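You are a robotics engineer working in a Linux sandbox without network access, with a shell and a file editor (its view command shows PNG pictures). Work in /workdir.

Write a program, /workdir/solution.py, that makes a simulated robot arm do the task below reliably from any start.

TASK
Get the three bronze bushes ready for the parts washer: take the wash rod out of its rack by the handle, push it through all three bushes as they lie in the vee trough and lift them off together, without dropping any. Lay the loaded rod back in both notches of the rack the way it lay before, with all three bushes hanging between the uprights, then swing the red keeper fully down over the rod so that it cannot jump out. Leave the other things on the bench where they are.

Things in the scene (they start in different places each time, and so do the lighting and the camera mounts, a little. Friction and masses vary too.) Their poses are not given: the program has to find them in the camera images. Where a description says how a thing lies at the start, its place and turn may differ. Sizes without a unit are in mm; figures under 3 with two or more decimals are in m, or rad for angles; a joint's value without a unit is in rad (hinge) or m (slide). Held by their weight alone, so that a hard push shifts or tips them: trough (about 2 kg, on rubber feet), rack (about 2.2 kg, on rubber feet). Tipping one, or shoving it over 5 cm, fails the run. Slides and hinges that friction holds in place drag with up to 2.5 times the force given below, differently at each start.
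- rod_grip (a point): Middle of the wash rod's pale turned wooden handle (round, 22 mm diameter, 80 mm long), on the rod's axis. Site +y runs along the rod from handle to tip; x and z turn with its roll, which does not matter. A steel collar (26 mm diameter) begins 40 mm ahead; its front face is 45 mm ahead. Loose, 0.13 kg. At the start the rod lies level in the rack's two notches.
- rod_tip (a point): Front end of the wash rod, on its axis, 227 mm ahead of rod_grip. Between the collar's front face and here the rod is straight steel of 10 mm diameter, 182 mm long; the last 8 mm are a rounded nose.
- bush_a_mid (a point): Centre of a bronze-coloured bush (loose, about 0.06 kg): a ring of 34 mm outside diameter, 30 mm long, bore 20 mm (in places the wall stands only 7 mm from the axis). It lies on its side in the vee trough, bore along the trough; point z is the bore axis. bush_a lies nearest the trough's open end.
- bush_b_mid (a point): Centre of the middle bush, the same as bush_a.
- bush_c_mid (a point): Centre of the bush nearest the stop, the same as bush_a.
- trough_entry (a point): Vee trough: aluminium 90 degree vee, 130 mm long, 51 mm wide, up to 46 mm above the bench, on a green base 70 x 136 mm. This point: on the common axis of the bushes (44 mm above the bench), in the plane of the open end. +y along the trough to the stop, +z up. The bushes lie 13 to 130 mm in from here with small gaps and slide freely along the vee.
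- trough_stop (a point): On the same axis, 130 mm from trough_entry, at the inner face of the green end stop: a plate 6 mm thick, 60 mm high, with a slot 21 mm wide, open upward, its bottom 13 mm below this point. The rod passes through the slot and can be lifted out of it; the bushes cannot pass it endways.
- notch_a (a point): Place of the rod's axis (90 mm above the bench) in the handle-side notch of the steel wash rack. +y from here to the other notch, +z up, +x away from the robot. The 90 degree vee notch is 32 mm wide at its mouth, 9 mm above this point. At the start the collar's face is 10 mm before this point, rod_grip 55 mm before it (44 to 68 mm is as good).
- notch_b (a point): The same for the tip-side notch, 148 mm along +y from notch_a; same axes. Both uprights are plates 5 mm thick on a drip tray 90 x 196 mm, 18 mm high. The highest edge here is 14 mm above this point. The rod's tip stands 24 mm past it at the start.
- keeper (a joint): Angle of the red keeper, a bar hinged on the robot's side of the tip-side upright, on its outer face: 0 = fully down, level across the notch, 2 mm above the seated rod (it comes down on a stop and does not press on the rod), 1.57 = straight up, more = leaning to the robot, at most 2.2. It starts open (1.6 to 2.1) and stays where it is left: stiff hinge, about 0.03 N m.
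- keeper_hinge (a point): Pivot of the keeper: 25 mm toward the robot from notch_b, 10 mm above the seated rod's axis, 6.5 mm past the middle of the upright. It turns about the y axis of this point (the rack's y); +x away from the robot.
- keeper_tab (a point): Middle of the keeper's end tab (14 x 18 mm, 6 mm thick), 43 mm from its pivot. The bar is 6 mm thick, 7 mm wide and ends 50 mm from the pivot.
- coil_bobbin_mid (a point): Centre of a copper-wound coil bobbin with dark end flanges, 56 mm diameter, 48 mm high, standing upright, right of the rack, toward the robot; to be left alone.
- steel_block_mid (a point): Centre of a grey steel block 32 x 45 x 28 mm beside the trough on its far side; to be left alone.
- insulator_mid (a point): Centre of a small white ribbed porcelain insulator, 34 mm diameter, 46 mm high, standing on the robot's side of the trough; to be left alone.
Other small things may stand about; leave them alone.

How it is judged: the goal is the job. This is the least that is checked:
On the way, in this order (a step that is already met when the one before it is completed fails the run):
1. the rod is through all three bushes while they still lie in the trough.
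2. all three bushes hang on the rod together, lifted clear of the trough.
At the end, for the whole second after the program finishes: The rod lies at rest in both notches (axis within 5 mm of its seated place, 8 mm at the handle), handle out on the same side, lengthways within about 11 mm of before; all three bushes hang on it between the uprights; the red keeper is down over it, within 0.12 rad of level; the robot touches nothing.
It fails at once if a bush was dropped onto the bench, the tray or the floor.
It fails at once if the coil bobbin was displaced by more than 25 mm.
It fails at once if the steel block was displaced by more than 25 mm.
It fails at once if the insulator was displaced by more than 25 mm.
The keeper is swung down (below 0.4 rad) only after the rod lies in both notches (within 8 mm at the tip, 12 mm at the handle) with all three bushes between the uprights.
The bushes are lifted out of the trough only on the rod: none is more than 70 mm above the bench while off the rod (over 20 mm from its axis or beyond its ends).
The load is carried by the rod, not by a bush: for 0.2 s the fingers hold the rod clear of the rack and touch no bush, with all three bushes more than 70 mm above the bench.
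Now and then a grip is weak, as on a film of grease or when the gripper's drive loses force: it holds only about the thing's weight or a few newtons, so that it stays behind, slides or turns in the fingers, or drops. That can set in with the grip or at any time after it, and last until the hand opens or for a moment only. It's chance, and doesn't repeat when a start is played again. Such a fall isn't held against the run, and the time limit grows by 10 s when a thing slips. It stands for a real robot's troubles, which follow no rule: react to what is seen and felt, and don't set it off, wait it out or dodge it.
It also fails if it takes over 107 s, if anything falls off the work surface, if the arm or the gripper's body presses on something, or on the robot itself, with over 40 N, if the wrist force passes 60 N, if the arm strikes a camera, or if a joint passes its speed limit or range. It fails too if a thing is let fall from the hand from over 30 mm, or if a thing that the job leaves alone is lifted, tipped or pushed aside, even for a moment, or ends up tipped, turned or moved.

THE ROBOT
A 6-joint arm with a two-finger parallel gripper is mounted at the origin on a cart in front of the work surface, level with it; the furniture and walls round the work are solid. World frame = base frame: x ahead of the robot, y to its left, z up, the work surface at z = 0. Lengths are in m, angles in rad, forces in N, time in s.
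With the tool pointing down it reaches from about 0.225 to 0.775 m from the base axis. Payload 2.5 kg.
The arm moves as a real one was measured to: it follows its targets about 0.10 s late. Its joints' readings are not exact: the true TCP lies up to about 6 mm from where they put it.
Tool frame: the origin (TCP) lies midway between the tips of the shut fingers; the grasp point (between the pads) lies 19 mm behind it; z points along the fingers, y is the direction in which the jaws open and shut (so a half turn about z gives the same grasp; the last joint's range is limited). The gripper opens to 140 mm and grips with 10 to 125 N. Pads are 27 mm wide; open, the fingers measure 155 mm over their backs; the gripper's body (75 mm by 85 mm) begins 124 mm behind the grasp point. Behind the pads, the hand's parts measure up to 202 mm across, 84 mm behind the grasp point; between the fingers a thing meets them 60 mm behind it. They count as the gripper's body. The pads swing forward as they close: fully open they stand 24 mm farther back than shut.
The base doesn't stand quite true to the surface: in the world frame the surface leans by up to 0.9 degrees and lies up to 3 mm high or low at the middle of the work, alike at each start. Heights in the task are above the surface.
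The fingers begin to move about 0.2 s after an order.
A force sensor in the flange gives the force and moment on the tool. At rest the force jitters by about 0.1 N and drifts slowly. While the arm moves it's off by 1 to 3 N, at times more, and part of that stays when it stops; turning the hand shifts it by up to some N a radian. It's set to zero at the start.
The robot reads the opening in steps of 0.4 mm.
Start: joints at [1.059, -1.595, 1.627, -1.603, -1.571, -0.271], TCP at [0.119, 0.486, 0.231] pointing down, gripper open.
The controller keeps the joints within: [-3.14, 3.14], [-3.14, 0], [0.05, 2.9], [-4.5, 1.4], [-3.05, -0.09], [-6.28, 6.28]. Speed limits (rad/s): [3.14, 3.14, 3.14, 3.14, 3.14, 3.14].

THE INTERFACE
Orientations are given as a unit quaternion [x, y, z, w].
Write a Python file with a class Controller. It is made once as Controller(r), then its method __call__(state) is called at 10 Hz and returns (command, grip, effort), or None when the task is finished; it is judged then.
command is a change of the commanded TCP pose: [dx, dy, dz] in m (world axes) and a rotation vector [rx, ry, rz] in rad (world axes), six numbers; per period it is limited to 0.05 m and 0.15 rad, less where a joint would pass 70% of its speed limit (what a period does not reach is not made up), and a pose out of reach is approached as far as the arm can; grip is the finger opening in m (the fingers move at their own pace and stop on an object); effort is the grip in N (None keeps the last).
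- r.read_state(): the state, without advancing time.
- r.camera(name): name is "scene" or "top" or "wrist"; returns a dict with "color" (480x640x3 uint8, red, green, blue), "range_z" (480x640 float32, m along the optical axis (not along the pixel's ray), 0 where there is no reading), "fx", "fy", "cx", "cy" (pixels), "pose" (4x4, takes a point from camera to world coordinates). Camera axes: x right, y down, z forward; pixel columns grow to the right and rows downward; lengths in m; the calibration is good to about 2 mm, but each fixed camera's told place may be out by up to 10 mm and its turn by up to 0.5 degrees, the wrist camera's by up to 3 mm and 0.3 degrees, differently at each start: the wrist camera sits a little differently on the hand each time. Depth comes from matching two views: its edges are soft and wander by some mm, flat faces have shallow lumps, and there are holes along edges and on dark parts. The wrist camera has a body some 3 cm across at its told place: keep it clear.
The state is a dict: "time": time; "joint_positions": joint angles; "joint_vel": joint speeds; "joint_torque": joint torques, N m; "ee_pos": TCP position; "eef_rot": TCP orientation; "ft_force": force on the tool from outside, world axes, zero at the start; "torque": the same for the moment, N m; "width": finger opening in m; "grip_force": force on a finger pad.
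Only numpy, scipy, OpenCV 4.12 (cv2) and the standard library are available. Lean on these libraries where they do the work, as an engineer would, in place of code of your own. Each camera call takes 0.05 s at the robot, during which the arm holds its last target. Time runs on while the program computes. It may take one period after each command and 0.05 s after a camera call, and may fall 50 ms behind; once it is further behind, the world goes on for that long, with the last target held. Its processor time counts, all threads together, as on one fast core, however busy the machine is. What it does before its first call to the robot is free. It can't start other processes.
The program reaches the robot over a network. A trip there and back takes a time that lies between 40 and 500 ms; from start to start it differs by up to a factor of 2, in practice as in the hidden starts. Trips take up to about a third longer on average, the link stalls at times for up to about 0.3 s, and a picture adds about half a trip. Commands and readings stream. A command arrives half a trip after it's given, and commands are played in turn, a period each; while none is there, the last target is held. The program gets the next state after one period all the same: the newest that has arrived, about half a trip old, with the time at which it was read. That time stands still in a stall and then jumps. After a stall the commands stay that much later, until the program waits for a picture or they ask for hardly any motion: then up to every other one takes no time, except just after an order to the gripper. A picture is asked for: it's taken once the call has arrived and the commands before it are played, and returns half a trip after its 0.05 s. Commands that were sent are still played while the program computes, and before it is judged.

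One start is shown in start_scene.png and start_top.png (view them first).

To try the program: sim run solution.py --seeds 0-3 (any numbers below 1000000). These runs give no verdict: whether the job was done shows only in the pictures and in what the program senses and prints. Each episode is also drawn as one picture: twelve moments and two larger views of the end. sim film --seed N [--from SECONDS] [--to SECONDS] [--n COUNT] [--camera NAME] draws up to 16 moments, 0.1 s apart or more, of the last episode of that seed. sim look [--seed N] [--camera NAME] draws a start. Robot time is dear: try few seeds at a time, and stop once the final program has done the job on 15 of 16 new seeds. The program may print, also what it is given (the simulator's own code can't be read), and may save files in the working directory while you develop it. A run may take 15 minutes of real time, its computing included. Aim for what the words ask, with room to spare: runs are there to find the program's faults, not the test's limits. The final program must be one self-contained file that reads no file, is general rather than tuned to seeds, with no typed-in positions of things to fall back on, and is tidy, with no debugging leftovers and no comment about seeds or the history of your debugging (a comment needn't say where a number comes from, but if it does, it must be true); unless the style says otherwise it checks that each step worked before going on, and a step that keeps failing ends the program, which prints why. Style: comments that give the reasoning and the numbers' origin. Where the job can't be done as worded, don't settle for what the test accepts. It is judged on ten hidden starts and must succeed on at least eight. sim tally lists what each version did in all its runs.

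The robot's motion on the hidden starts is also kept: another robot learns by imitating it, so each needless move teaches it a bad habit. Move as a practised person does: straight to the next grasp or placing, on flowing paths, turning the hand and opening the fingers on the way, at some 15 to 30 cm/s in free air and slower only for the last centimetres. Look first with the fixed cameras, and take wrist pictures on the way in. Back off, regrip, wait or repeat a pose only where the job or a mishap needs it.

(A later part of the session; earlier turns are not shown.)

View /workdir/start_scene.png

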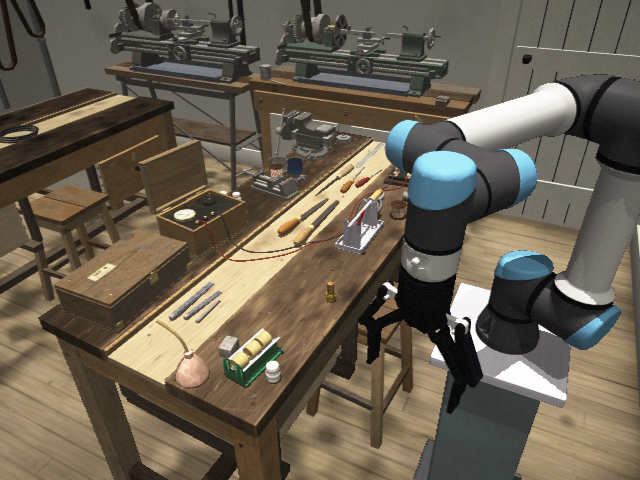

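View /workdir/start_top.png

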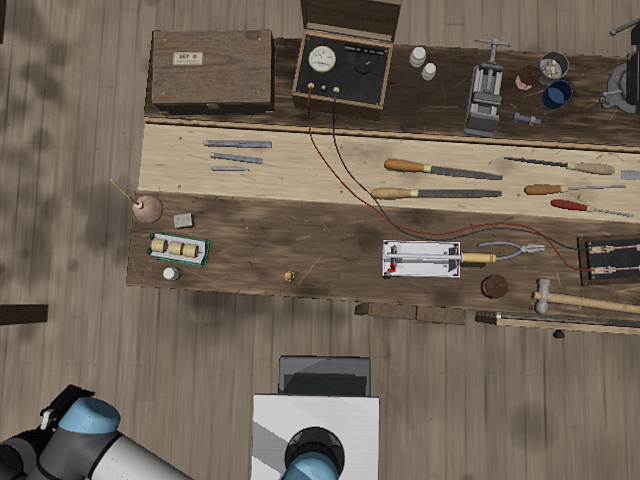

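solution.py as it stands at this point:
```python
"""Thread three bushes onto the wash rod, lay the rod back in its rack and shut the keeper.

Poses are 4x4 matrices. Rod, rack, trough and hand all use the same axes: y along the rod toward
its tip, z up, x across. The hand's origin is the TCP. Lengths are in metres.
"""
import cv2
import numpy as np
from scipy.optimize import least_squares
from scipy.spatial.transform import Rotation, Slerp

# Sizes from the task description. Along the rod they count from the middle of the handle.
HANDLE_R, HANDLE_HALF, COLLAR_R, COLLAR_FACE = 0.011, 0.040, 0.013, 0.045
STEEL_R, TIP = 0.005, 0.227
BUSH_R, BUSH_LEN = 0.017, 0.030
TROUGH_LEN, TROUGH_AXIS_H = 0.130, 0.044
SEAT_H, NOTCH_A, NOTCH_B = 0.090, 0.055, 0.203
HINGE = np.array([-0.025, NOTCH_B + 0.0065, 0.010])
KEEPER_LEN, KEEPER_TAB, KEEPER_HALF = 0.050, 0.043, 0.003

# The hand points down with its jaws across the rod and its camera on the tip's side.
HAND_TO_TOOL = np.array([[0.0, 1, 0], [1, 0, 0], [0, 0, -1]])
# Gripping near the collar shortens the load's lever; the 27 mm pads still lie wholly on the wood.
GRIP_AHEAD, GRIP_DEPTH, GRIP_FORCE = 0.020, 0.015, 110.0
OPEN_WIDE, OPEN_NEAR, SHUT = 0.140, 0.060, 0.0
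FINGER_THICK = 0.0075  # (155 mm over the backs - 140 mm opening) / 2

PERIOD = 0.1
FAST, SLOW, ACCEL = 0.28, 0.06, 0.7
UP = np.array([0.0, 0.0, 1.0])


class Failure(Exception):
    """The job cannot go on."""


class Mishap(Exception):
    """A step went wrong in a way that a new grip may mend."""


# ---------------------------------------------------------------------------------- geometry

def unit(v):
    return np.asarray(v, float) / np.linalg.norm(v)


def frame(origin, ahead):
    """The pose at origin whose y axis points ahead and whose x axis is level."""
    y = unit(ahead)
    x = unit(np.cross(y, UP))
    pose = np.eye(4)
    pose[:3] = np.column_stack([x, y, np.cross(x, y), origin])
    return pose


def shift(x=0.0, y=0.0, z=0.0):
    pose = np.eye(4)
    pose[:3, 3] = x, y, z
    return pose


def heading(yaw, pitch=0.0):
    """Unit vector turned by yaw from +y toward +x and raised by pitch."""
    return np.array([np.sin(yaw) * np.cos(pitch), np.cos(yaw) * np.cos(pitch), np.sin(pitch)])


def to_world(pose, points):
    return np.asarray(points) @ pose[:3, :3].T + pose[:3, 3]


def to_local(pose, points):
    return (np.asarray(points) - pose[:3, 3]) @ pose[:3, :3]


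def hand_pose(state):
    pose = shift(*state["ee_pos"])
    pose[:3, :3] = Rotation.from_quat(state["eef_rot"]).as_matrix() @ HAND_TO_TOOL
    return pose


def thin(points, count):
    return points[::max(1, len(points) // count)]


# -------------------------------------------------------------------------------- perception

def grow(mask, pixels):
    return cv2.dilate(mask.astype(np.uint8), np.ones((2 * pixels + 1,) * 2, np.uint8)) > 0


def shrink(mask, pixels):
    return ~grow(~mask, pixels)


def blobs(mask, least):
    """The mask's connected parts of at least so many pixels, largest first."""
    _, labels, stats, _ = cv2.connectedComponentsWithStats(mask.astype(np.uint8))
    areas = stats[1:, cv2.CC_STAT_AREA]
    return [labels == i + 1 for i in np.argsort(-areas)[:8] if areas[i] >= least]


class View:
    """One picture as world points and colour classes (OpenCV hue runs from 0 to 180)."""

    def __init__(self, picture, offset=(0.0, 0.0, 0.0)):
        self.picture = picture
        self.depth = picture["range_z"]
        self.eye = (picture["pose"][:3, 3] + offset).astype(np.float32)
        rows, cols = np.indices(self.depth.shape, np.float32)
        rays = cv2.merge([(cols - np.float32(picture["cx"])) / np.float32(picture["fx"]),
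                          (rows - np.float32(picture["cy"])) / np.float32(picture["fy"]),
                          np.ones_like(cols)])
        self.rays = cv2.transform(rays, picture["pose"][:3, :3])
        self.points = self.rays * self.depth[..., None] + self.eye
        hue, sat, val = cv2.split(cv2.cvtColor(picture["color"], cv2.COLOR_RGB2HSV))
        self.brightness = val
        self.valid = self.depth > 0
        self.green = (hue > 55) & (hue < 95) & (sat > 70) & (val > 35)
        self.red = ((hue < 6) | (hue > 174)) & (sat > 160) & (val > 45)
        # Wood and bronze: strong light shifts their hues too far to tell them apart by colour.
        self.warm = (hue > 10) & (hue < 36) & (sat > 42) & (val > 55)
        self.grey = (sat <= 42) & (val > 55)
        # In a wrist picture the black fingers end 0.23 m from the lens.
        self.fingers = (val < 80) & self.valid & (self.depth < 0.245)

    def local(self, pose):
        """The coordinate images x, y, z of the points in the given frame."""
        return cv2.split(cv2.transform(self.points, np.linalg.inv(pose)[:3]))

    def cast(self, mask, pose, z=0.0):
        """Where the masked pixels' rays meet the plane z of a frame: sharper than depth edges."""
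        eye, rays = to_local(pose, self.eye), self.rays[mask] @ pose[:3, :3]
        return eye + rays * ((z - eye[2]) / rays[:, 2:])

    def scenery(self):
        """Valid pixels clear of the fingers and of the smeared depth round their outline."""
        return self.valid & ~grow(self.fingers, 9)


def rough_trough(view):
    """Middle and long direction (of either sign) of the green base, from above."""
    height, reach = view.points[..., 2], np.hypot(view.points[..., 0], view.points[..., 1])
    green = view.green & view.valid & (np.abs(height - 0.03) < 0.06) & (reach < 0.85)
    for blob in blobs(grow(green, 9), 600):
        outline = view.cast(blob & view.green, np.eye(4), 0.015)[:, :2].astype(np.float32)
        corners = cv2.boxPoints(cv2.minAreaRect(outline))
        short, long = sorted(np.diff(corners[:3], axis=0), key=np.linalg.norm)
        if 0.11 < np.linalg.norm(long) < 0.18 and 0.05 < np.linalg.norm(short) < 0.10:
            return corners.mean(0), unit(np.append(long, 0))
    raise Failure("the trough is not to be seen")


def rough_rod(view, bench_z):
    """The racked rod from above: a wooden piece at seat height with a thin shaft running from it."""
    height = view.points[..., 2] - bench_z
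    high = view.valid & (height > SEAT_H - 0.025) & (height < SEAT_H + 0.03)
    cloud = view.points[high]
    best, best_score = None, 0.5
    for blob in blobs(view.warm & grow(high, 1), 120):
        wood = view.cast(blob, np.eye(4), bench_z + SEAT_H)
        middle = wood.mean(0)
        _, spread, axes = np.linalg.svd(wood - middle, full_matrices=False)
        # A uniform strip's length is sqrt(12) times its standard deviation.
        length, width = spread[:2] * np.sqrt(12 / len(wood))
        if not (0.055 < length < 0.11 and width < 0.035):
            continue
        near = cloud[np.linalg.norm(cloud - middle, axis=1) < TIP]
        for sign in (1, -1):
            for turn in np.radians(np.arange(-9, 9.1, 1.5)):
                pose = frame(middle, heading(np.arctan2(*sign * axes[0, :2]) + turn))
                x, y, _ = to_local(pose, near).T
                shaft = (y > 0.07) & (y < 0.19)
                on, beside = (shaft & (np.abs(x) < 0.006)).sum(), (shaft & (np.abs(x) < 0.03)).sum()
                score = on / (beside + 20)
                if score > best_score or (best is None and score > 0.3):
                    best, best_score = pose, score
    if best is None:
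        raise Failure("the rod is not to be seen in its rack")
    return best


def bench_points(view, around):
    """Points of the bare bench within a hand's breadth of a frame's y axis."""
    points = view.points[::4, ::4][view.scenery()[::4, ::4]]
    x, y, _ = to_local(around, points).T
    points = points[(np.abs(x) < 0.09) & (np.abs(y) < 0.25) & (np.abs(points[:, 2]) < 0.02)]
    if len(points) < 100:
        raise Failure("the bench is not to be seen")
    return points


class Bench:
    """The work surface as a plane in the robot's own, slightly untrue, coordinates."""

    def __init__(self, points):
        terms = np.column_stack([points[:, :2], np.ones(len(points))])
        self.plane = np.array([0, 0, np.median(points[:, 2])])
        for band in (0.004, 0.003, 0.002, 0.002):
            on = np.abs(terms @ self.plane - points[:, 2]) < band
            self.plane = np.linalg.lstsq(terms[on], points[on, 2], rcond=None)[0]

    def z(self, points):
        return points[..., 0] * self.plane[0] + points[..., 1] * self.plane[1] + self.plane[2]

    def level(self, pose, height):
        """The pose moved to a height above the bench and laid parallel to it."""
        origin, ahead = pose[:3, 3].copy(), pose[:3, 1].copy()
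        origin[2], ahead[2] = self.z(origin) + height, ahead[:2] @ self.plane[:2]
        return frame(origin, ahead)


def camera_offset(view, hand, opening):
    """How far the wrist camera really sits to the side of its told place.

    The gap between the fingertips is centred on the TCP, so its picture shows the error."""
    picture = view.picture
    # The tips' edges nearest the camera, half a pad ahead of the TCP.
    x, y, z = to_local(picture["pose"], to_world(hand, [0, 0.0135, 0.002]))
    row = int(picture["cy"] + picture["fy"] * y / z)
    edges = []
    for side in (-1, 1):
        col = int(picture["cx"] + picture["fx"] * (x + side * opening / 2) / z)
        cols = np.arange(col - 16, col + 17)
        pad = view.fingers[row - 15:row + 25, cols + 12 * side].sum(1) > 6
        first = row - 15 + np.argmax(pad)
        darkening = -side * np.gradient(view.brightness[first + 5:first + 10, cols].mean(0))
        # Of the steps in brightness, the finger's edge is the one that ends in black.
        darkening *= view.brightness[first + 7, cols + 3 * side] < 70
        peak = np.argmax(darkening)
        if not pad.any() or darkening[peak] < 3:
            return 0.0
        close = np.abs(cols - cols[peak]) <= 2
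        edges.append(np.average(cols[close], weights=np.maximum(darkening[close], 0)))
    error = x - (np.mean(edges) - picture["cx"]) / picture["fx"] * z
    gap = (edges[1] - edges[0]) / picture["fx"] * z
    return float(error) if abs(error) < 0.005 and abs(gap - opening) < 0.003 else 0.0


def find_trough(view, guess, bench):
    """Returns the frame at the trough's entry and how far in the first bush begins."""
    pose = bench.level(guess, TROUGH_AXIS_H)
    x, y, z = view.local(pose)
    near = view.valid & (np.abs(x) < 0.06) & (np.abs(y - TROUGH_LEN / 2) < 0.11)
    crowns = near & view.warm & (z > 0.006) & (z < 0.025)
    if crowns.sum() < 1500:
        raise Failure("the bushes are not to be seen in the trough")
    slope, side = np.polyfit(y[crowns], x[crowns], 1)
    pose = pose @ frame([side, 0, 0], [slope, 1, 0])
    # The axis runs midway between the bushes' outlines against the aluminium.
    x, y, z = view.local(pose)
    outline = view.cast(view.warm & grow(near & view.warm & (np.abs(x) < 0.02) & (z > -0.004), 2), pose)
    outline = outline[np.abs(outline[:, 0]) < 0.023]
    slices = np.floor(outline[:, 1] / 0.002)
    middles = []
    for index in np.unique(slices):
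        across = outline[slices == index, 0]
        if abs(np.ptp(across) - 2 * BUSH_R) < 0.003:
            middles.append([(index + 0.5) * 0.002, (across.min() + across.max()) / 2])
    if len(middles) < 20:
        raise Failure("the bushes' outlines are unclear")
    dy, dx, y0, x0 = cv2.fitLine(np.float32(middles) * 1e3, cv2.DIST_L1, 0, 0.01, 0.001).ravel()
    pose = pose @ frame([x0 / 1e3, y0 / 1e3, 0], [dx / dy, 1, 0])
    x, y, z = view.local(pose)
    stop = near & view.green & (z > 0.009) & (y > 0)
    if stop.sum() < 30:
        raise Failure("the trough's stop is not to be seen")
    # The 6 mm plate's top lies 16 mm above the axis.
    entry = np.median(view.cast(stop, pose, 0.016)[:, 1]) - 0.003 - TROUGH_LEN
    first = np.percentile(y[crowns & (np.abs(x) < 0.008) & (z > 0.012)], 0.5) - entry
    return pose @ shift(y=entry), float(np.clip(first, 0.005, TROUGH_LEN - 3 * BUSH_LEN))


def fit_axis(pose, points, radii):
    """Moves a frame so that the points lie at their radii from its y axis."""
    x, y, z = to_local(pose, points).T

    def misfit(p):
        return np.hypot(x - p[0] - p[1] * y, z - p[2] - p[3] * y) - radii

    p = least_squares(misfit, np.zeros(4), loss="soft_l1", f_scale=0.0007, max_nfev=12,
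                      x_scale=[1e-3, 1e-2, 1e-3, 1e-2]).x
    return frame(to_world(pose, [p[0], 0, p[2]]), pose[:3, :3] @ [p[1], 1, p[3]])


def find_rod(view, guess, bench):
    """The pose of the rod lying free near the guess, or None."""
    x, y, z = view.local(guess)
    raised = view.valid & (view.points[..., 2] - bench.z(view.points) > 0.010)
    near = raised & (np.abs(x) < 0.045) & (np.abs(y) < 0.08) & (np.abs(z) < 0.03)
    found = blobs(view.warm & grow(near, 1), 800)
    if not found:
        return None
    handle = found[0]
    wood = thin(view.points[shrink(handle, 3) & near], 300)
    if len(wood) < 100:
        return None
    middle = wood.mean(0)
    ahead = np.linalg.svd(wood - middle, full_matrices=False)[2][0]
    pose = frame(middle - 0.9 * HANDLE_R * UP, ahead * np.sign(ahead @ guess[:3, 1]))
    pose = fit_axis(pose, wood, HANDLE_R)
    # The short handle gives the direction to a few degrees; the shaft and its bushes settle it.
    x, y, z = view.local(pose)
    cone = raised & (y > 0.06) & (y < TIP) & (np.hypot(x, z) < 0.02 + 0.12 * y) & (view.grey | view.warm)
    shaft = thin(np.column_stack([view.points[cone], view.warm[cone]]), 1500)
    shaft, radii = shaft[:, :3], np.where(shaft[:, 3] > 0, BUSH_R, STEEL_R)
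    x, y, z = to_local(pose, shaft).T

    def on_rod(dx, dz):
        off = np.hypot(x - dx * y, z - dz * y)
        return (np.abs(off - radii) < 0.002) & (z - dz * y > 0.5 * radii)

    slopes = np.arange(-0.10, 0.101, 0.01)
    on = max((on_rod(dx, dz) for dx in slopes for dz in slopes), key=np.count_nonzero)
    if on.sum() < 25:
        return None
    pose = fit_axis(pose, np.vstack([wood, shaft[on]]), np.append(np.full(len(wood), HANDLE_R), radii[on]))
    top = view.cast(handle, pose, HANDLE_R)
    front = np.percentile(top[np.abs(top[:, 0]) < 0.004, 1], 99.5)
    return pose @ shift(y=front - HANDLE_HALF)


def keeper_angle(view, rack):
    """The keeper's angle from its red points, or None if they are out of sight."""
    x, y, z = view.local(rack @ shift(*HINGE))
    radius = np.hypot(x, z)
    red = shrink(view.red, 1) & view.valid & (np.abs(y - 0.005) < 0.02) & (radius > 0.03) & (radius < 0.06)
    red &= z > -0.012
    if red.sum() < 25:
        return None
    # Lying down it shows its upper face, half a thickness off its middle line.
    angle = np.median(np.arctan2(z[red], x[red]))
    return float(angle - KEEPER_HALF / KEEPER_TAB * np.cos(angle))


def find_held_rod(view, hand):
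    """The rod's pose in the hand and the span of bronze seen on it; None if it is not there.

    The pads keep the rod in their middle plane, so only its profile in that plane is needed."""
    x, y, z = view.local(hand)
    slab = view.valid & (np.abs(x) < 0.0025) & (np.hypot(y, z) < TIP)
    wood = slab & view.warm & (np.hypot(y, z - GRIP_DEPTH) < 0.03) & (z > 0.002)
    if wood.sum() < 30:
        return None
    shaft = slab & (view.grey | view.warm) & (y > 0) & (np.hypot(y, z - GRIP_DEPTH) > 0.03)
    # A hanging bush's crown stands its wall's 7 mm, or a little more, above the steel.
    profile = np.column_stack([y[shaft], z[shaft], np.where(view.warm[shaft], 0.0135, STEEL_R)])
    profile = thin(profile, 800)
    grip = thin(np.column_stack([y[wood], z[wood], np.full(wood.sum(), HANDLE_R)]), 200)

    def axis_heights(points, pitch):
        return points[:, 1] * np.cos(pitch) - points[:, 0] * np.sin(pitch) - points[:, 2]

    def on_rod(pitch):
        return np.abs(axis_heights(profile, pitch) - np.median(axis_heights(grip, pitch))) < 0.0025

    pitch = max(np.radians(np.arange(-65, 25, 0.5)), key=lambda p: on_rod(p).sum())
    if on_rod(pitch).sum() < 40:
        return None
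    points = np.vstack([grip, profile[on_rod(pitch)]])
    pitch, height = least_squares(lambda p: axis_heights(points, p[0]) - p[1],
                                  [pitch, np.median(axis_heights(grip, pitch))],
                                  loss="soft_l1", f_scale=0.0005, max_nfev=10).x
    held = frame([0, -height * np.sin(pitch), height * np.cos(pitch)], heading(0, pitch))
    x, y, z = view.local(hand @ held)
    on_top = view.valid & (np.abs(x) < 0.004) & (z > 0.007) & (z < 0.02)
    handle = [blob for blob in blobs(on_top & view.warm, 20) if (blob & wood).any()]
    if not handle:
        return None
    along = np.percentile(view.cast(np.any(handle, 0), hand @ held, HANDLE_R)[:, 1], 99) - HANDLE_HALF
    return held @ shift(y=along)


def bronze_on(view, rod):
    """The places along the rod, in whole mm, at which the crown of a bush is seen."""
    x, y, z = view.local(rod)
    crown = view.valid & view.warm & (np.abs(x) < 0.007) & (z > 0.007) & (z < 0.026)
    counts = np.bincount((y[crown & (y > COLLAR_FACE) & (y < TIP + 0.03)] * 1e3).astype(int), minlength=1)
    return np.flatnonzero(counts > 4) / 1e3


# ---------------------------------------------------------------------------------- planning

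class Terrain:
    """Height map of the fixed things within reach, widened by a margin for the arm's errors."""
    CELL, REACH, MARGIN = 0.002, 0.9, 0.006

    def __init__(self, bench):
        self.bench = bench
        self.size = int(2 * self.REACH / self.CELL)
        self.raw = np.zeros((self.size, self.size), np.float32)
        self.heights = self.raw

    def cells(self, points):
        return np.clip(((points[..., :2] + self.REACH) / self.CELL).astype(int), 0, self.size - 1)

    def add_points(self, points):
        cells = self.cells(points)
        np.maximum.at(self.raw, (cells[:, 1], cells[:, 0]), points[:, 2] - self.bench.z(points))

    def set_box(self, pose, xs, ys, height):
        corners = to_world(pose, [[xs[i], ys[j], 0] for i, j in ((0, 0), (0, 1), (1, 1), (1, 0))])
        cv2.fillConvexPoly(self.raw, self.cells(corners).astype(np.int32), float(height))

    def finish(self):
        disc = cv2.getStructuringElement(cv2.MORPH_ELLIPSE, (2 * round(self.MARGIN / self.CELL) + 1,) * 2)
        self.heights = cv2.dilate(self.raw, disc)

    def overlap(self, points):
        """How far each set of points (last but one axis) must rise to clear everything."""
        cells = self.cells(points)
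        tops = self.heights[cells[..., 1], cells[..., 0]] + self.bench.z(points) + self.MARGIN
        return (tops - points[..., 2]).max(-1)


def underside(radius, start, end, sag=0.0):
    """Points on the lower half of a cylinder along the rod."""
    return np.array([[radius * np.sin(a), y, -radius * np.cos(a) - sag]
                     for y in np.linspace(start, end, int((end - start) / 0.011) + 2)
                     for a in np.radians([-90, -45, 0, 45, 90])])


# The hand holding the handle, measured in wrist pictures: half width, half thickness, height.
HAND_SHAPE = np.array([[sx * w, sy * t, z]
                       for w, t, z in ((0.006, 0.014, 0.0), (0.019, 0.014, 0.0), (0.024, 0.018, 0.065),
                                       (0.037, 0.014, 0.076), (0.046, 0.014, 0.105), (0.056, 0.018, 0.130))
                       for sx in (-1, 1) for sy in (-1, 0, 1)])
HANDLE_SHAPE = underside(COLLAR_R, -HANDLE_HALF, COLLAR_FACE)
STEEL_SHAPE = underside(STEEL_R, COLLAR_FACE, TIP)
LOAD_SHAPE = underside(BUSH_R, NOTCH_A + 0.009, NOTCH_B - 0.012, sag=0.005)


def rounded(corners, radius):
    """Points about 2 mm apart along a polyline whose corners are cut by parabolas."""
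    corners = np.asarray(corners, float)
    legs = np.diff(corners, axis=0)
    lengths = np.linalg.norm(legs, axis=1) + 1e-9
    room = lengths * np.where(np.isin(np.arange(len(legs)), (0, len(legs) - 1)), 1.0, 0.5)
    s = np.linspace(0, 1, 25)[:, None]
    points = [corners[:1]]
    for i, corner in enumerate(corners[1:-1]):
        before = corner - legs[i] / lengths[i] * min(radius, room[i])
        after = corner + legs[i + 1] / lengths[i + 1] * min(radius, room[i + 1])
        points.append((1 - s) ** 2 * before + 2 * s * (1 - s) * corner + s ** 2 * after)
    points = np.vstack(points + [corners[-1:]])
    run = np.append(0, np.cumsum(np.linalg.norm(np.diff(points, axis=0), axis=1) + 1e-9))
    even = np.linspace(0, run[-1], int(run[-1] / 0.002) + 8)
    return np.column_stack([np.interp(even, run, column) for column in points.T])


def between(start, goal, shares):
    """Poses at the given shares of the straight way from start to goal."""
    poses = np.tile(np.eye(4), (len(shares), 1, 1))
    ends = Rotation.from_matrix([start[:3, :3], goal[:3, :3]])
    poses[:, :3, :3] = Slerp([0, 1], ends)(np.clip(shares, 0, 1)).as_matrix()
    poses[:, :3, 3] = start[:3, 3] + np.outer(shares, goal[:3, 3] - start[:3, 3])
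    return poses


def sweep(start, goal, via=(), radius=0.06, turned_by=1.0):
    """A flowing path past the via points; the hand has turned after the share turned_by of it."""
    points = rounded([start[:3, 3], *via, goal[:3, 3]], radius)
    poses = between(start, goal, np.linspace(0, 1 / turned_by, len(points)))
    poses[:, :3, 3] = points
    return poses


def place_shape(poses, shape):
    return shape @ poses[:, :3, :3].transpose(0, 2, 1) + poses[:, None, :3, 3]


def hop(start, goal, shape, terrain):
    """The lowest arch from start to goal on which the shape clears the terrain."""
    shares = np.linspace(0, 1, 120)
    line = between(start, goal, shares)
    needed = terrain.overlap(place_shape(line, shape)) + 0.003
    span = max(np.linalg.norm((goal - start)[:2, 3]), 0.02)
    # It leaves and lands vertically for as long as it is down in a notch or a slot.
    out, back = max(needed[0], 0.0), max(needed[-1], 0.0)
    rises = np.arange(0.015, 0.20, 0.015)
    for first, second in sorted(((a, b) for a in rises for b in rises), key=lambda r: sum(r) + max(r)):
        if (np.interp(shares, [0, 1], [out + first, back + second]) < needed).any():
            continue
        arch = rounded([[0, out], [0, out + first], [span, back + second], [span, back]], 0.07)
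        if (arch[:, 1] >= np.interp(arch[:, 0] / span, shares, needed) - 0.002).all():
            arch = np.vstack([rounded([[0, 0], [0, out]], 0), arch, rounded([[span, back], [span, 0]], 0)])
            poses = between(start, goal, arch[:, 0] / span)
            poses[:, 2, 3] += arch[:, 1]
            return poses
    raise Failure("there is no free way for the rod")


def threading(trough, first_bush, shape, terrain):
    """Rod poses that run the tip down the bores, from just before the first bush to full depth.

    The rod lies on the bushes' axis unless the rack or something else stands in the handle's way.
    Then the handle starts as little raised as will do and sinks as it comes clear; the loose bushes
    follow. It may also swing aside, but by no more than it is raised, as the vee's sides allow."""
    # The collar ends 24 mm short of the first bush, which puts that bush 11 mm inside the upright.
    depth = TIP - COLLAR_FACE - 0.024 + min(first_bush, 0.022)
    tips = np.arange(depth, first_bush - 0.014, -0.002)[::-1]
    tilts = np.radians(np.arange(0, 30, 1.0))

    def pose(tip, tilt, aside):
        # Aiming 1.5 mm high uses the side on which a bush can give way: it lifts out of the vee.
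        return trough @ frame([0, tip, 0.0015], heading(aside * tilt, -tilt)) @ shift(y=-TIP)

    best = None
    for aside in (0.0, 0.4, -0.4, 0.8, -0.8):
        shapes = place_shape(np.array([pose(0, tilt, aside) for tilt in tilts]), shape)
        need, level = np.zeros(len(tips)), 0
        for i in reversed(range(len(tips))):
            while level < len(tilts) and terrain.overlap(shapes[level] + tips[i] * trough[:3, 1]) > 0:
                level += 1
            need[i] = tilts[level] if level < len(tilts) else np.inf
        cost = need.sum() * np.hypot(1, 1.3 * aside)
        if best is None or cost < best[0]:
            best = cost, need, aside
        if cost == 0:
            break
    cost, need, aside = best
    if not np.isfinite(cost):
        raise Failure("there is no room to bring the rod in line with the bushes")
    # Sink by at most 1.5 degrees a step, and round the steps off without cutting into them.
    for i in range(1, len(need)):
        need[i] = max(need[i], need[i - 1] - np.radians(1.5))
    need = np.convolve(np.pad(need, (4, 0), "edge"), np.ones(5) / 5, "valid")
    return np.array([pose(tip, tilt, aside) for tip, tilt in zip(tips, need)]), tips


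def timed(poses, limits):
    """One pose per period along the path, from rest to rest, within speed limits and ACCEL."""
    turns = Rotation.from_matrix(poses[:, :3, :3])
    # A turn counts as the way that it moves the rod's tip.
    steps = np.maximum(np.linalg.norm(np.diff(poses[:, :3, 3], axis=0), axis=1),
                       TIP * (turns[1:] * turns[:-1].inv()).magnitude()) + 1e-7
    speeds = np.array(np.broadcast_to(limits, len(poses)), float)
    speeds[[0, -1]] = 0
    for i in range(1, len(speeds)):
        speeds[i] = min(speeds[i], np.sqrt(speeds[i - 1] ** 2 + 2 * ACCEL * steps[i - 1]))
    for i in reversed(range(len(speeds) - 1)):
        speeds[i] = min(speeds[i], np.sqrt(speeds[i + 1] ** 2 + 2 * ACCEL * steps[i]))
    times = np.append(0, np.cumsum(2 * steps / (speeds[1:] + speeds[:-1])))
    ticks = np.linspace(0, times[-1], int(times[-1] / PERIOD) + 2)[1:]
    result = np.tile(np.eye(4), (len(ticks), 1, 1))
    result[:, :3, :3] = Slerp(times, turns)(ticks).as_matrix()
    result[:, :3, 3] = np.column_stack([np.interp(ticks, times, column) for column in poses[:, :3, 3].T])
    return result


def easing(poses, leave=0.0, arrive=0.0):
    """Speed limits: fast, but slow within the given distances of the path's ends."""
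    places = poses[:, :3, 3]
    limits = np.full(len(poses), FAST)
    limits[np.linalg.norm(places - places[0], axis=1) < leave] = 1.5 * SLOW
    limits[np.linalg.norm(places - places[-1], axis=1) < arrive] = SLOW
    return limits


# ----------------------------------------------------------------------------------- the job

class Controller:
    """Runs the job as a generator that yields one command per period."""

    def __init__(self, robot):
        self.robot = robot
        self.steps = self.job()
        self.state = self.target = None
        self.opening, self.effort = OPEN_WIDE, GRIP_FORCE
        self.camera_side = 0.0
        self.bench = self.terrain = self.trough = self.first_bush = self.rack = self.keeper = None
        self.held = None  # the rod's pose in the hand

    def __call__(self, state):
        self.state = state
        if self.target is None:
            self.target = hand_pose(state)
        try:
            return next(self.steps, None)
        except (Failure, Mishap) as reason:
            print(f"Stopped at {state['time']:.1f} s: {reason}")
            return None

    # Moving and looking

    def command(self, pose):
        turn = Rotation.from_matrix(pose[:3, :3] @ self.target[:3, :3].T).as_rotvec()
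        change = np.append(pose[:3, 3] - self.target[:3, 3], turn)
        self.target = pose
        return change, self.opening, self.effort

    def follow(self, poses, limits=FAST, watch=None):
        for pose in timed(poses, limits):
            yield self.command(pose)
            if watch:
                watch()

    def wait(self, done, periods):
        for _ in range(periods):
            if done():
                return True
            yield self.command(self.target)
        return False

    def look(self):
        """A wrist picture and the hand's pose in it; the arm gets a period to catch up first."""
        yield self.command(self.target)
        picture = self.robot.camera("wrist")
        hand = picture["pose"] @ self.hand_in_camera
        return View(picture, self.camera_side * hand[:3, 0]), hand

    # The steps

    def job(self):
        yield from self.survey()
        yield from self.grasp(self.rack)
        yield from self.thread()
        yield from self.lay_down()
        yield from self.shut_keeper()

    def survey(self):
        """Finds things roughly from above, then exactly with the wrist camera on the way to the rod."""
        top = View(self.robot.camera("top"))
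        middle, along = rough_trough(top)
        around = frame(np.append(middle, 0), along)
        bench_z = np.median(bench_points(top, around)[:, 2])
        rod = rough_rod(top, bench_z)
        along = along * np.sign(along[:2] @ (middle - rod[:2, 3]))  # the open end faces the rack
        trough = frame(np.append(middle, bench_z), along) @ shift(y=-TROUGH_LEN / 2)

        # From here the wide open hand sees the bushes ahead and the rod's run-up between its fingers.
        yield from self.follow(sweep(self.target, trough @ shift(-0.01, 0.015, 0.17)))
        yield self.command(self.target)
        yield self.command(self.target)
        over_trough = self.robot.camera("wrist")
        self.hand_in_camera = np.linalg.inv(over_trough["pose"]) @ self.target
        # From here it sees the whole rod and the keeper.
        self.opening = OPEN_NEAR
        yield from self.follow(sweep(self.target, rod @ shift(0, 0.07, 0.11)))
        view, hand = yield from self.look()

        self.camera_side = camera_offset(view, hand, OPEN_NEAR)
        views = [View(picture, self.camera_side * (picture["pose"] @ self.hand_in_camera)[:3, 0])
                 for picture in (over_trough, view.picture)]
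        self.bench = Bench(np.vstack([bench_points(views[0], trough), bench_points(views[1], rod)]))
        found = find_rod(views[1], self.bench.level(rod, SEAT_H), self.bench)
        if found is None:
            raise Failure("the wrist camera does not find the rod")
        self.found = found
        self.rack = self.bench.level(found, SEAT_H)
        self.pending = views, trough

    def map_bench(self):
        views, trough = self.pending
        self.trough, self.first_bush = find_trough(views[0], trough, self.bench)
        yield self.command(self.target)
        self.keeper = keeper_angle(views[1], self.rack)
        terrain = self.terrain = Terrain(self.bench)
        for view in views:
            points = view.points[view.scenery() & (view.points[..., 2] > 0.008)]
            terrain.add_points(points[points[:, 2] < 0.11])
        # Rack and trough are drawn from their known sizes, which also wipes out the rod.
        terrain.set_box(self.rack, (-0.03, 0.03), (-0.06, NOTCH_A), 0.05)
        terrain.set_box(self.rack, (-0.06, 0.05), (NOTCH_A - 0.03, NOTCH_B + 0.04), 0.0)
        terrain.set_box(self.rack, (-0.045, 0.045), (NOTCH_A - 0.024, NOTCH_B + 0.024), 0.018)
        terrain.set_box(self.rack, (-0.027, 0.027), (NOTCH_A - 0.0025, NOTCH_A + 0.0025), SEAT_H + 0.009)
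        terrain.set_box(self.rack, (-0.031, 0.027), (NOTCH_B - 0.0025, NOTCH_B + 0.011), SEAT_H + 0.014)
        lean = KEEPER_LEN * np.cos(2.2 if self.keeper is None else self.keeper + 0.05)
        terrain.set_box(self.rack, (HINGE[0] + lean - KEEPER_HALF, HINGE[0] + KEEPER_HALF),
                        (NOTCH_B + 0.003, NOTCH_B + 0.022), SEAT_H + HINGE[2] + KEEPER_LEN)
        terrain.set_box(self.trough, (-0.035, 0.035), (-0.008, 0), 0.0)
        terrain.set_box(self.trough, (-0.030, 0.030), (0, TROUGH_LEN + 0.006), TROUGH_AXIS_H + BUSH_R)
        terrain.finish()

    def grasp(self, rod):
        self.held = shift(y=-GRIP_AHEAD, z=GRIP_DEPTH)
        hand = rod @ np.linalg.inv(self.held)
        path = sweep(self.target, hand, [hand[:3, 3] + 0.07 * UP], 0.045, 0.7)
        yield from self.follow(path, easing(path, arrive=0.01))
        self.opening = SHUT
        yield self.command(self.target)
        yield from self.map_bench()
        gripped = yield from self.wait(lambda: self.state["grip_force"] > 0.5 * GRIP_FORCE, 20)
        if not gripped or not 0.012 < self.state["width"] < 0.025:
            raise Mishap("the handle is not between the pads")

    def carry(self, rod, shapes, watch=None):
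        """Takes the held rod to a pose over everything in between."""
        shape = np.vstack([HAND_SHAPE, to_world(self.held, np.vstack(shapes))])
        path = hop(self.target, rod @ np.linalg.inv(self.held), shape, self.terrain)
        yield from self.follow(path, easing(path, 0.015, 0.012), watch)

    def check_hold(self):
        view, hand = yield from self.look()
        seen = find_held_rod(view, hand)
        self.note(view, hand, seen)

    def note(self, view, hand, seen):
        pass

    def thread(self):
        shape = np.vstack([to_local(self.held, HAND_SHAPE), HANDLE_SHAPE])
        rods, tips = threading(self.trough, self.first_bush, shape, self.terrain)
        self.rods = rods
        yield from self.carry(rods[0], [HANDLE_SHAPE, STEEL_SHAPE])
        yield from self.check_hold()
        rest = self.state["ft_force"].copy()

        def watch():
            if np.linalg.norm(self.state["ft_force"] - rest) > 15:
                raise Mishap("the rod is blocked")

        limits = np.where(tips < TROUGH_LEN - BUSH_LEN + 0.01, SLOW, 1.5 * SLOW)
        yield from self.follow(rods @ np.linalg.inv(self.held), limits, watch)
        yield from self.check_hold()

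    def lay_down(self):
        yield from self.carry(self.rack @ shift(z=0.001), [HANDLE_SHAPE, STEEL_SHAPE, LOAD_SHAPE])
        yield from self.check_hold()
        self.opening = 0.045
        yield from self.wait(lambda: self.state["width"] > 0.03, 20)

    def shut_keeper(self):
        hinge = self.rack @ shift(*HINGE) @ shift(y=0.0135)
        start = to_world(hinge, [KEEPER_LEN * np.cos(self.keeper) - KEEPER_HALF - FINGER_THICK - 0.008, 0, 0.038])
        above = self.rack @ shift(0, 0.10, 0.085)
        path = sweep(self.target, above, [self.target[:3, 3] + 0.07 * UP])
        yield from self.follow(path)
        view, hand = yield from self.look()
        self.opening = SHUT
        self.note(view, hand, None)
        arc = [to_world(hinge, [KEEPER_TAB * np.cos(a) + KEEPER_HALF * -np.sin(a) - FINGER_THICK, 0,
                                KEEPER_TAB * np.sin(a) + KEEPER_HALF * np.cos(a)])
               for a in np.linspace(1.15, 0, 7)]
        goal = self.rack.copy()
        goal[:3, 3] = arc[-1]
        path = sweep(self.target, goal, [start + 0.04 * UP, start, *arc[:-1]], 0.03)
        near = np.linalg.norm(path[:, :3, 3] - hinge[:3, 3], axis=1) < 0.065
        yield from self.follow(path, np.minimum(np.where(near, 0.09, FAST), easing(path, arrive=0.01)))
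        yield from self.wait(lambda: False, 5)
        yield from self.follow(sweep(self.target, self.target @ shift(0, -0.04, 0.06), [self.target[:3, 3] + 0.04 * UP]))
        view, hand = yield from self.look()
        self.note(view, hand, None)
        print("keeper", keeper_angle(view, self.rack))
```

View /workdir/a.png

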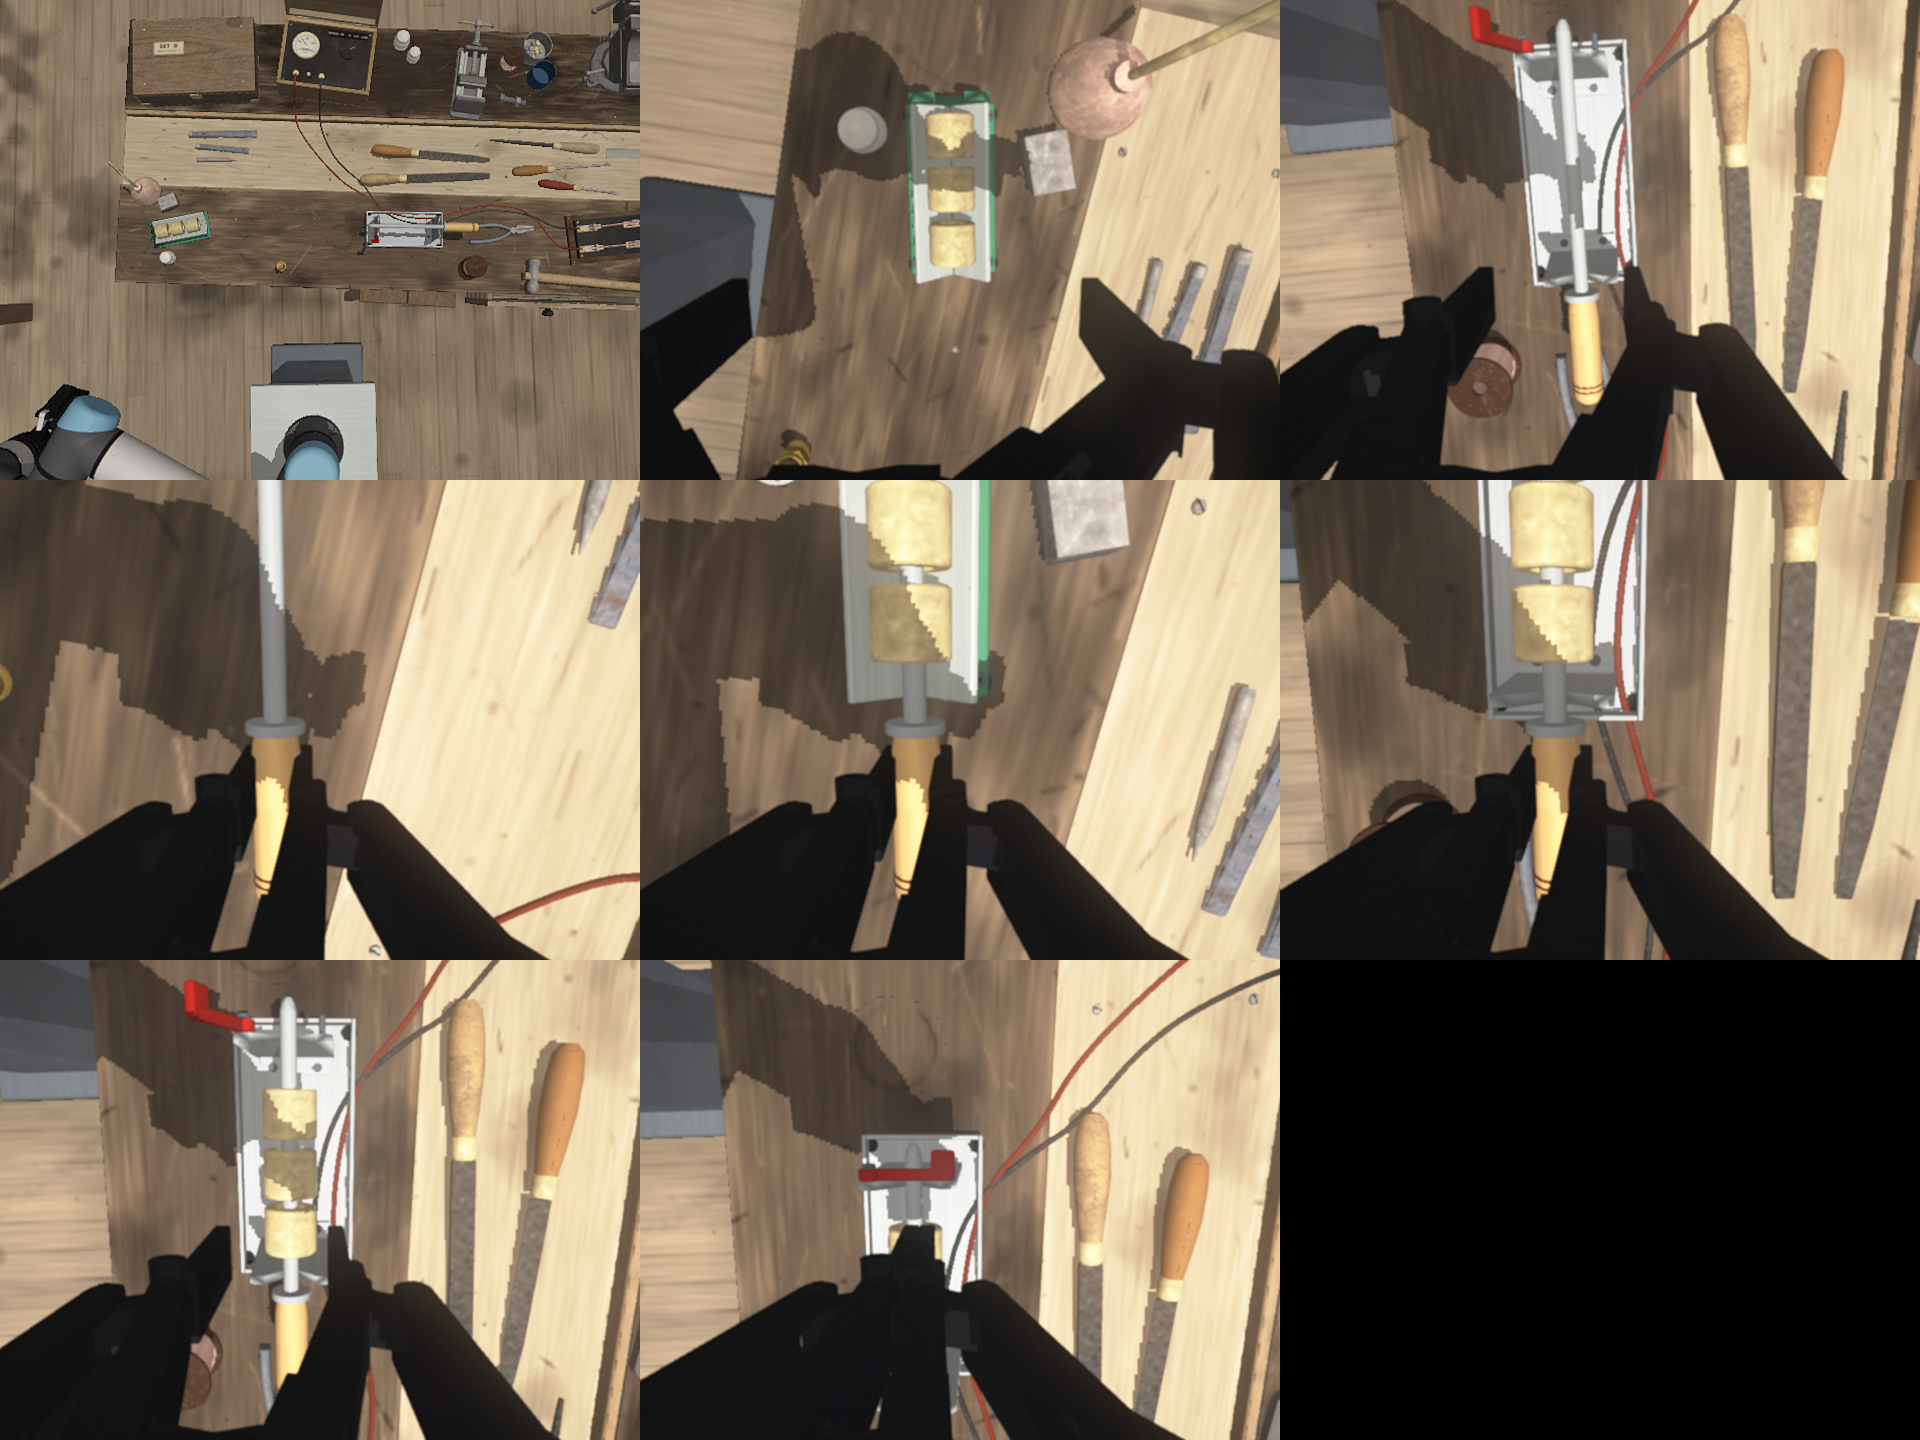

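```bash
cd /workdir; python3 - <<'E'
import pickle,cv2,numpy as np
from solution import *
np.set_printoptions(linewidth=220,precision=1,suppress=True)
d=pickle.load(open('d/r1433.pkl','rb'));V=d['v'];print(d['plane']*1e3)
t=View(d['pics'][0][1]);print((t.points[258:275,273:290,2]*1e3).round().astype(int));print(t.points[266,281]*1e3)
v=View(d['pics'][1][1]);P=v.points[430:480,130:180].reshape(-1,3);P=P[(P[:,2]>.01)&(P[:,2]<.1)];print(P.min(0)*1e3,P.max(0)*1e3)
v=View(d['pics'][7][1],[V['camera_side'],0,0]);x,y,z=v.local(V['rack']@shift(*HINGE))
m=shrink(v.red,2)&v.valid&(abs(y)<.03)&(abs(z)<.02)
for a in range(-5,55,5):
  k=m&(x>a/1e3)&(x<a/1e3+.005)
  if k.sum():print(a,np.median(z[k])*1e3,y[k].min()*1e3,y[k].max()*1e3)
k=v.valid&(abs(x-.025)<.002)&(y>.006)&(y<.012);print('rod',np.median(z[k]))
print(to_local(V['rack'],V['found'][:3,3])*1e3,V['found'][:3,1]*1e3,V['rack'][:3,1]*1e3)
E
```

```text
[-4.4 -3.  -5.1]
[[  -2  -10   -4   -5    3   -5   -7   -1   -3   -9   -6   -5   -4   -8   -1    4   -4]
 [  -3    0   -8   -2   -5   -1   -5   -5   -8   -5   -2   -1   -4    1   -3   -4   -2]
 [   6    2   -1   -4    4   -5    4   -4   -9    3   -2   -1    0    2    3   -8   -4]
 [  -6   -1   -4    3   -2    6    4    7    5   10   10    2    2   -3   -4   -9    0]
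 [   0    3    0    2   17   14 1415 1415 1415 1415    9    9    3    6    5    1   -5]
 [  -5    2    5   11   17   26   33   33   31   24   21   16   12    9    1    0  -10]
 [  -3   -1    8   18   32   45   37   45   43   39   34   27   20   10    0    0   -3]
 [  -3    4   11   24   32   42   42   47   46   48   38   26   20   13    3   -3   -3]
 [   1    1    1   25   37   47   54   49   49   43   42   29   25   15    7    5   -5]
 [   1    1   10   24   27   46   49   45   50   45   35   29   27   13    6    4   -3]
 [  -4    5    6   13   30   37   46   44   43   37   30   26   12    9    4    3    0]
 [  -7   -3   -1   11   13   26   30   35   36   28   21   20   13   10    1    2   -2]
 [  -3 1415   -2    2    4   12   18   23   20 1415   11    7    4    5   -3   -5   -6]
 [   1   -8    1    0    3    1    6    9   10    8    4    5    7    1   -1    1   -2]
 [  -3    0   -4   -2    6   -3    5    6    0   -3    1    2    0    5    3    2   -5]
 [   0   -4   -4   -4   -2   -3   -3   -6    4    2   -4    3    4   -2    4    5    3]
 [  -6    0    1   -2    1    1   -1   -4   -5   -2    4   -2    3   -2    5    3    0]]
[443.2  84.   48.6]
[434.2  66.5  10.1] [477.2 112.   64.2]
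-5 6.7109447 -0.45664698 2.4281905
0 7.3092875 -0.88892233 2.6847198
5 5.2234616 -0.7817378 2.5043972
10 4.5363264 -0.76834 2.3063314
15 4.3682394 -0.9093497 2.2201393
20 4.3152175 -0.67433375 2.3021631
25 4.333538 -0.3375702 2.3215337
30 4.3962173 -0.25218943 1.6277544
rod -0.00684579
[ 0.  0. -0.] [ 10.1 999.9   5.1] [ 10.1 999.9  -3. ]
```

```bash
cd /workdir; python3 - <<'E'
s=open('solution.py').read()
def rep(a,b):
    global s
    assert s.count(a)==1,a
    s=s.replace(a,b)
rep("(sat > 160) & (val > 45)","(sat > 110) & (val > 45)")
rep("for a in np.linspace(1.15, 0, 7)]","for a in np.linspace(1.15, 0.08, 7)]")
rep('''        yield from self.wait(lambda: False, 5)
''','''        rest = self.state["ft_force"][2]
        for _ in range(30):
            if self.state["ft_force"][2] - rest > 5 or self.target[2, 3] < arc[-1][2] - 0.008:
                break
            lead = self.state["ee_pos"][2] - self.target[2, 3]
            yield self.command(shift(z=-0.0004 * (lead > 0.004 or lead < 0.0012)) @ self.target)
        print("contact", self.state["ee_pos"][2] - arc[-1][2] + 0.08 * KEEPER_TAB)
''')
rep('''    speeds[[0, -1]] = 0
''','''    ways = np.diff(poses[:, :3, 3], axis=0) / steps[:, None]
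    bends = gaussian_filter1d(np.linalg.norm(np.diff(ways, axis=0), axis=1), 2) / gaussian_filter1d(steps[1:], 2)
    speeds[1:-1] = np.minimum(speeds[1:-1], np.sqrt(1.5 * ACCEL / (bends + 1e-6)))
    speeds[[0, -1]] = 0
''')
rep("from scipy.optimize","from scipy.ndimage import gaussian_filter1d\nfrom scipy.optimize")
rep('''    return float(error) if''','''    print("gap", gap - opening, "err", error)
    return float(error) if''')
rep("        self.rods = rods\n","        self.rods = rods\n        print('tilt', np.degrees(np.arcsin(rods[::6, 2, 1])).round(), 'yaw', np.degrees(rods[0, :3, 1] @ self.trough[:3, 0]))\n")
open('solution.py','w').write(s)
E
sim run dev.py --seeds 0,5,6,21
```

```text
seed 0: ran (21.43 s)
  peaks (forces smoothed over 0.04 s; joint_speed as a share of its limit): {'wrist_N': 22.02, 'joint_speed': 0.31}
  printed:
    gap 0.0007874654687878915 err -0.0014952199926655321
    tilt [-11. -11. -11. -11. -11. -11. -11. -11. -11. -11. -11. -11. -11. -11. -11.] yaw -4.314915561686567
    t 8.825 held [  0.     -19.9827  15.37  ] pitch 0.21 bronze None
    t 11.7833 held [  0.     -20.2137  15.8078] pitch -0.74 bronze [0.085 0.139]
    t 14.8417 held [  0.     -20.2866  14.4863] pitch 3.33 bronze [0.114 0.138]
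    contact 0.009464629418958261
    keeper 0.3419239819049835
    side -0.0014952199926655321 first 0.021388251882194037 keeper0 1.5670082569122314 trough [0.5324 0.1975 0.0363]
    /workdir/d/r1509.pkl
seed 5: ran (23.14 s, 0.11 s of it while the program computed)
  peaks (forces smoothed over 0.04 s; joint_speed as a share of its limit): {'wrist_N': 11.0, 'joint_speed': 0.25}
  printed:
    gap 0.0005585081078231802 err -0.0016067791172453862
    tilt [-18. -18. -17. -15. -12. -11. -11. -11. -11. -11. -11. -11. -11. -11. -11.] yaw 6.829598962686804
    t 9.1083 held [  0.     -20.1463  14.3997] pitch 0.37 bronze None
    t 12.1667 held [  0.     -20.3706  14.7739] pitch -0.51 bronze [0.089 0.139]
    t 15.425 held [  0.     -19.9067  14.2332] pitch -0.05 bronze None
    contact 0.0006783993451425648
    keeper 0.011723257601261139
    side -0.0016067791172453862 first 0.019297056653693884 keeper0 1.8174864053726196 trough [0.5029 0.1629 0.0369]
    /workdir/d/r1512.pkl
seed 6: ran (25.1 s, 0.06 s of it while the program computed)
  peaks (forces smoothed over 0.04 s; joint_speed as a share of its limit): {'wrist_N': 14.37, 'joint_speed': 0.25}
  printed:
    gap 0.0013080900462101447 err -0.0013751120167914375
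    tilt [-13. -13. -13. -12. -11. -11.  -9.  -9.  -8.  -6.  -0.  -0.  -0.  -0.  -0.] yaw -10.077895104993917
    t 8.9 held [  0.     -20.0401  14.8379] pitch 0.33 bronze None
    t 12.3833 held [  0.     -19.9593  14.6067] pitch 0.71 bronze [0.094 0.138]
    t 15.55 held [  0.     -20.2     15.1973] pitch -0.36 bronze [0.094 0.139]
    contact -0.002111955164491307
    keeper 0.010174460709095001
    side -0.0013751120167914375 first 0.01485285692007951 keeper0 1.8646979331970215 trough [0.5003 0.1241 0.0396]
    /workdir/d/r1511.pkl
seed 21: ran (25.29 s, 0.12 s of it while the program computed)
  peaks (forces smoothed over 0.04 s; joint_speed as a share of its limit): {'wrist_N': 14.23, 'joint_speed': 0.28}
  printed:
    gap 0.0009102417997750509 err -0.0011146087628743188
    tilt [-19. -18. -17. -14. -11. -11. -11. -11. -11. -11. -11. -11. -11. -11. -11.] yaw 1.1178464257492412e-15
    t 9.3167 held [  0.     -20.1284  14.4544] pitch 0.41 bronze None
    t 12.5917 held [  0.     -20.349   14.8191] pitch -0.46 bronze [0.087 0.139]
    t 15.9667 held [  0.     -19.5336  14.1743] pitch -0.14 bronze None
    contact -0.0024088791354000953
    keeper -0.002645246684551239
    side -0.0011146087628743188 first 0.022775630307087777 keeper0 1.7867685556411743 trough [0.543  0.2214 0.0395]
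    /workdir/d/r1514.pkl
seed 0 drawn, picture: /workdir/pics/film_10_0.png
seed 5 drawn, picture: /workdir/pics/film_10_5.png
seed 6 drawn, picture: /workdir/pics/film_10_6.png
seed 21 drawn, picture: /workdir/pics/film_10_21.png
4 run
```

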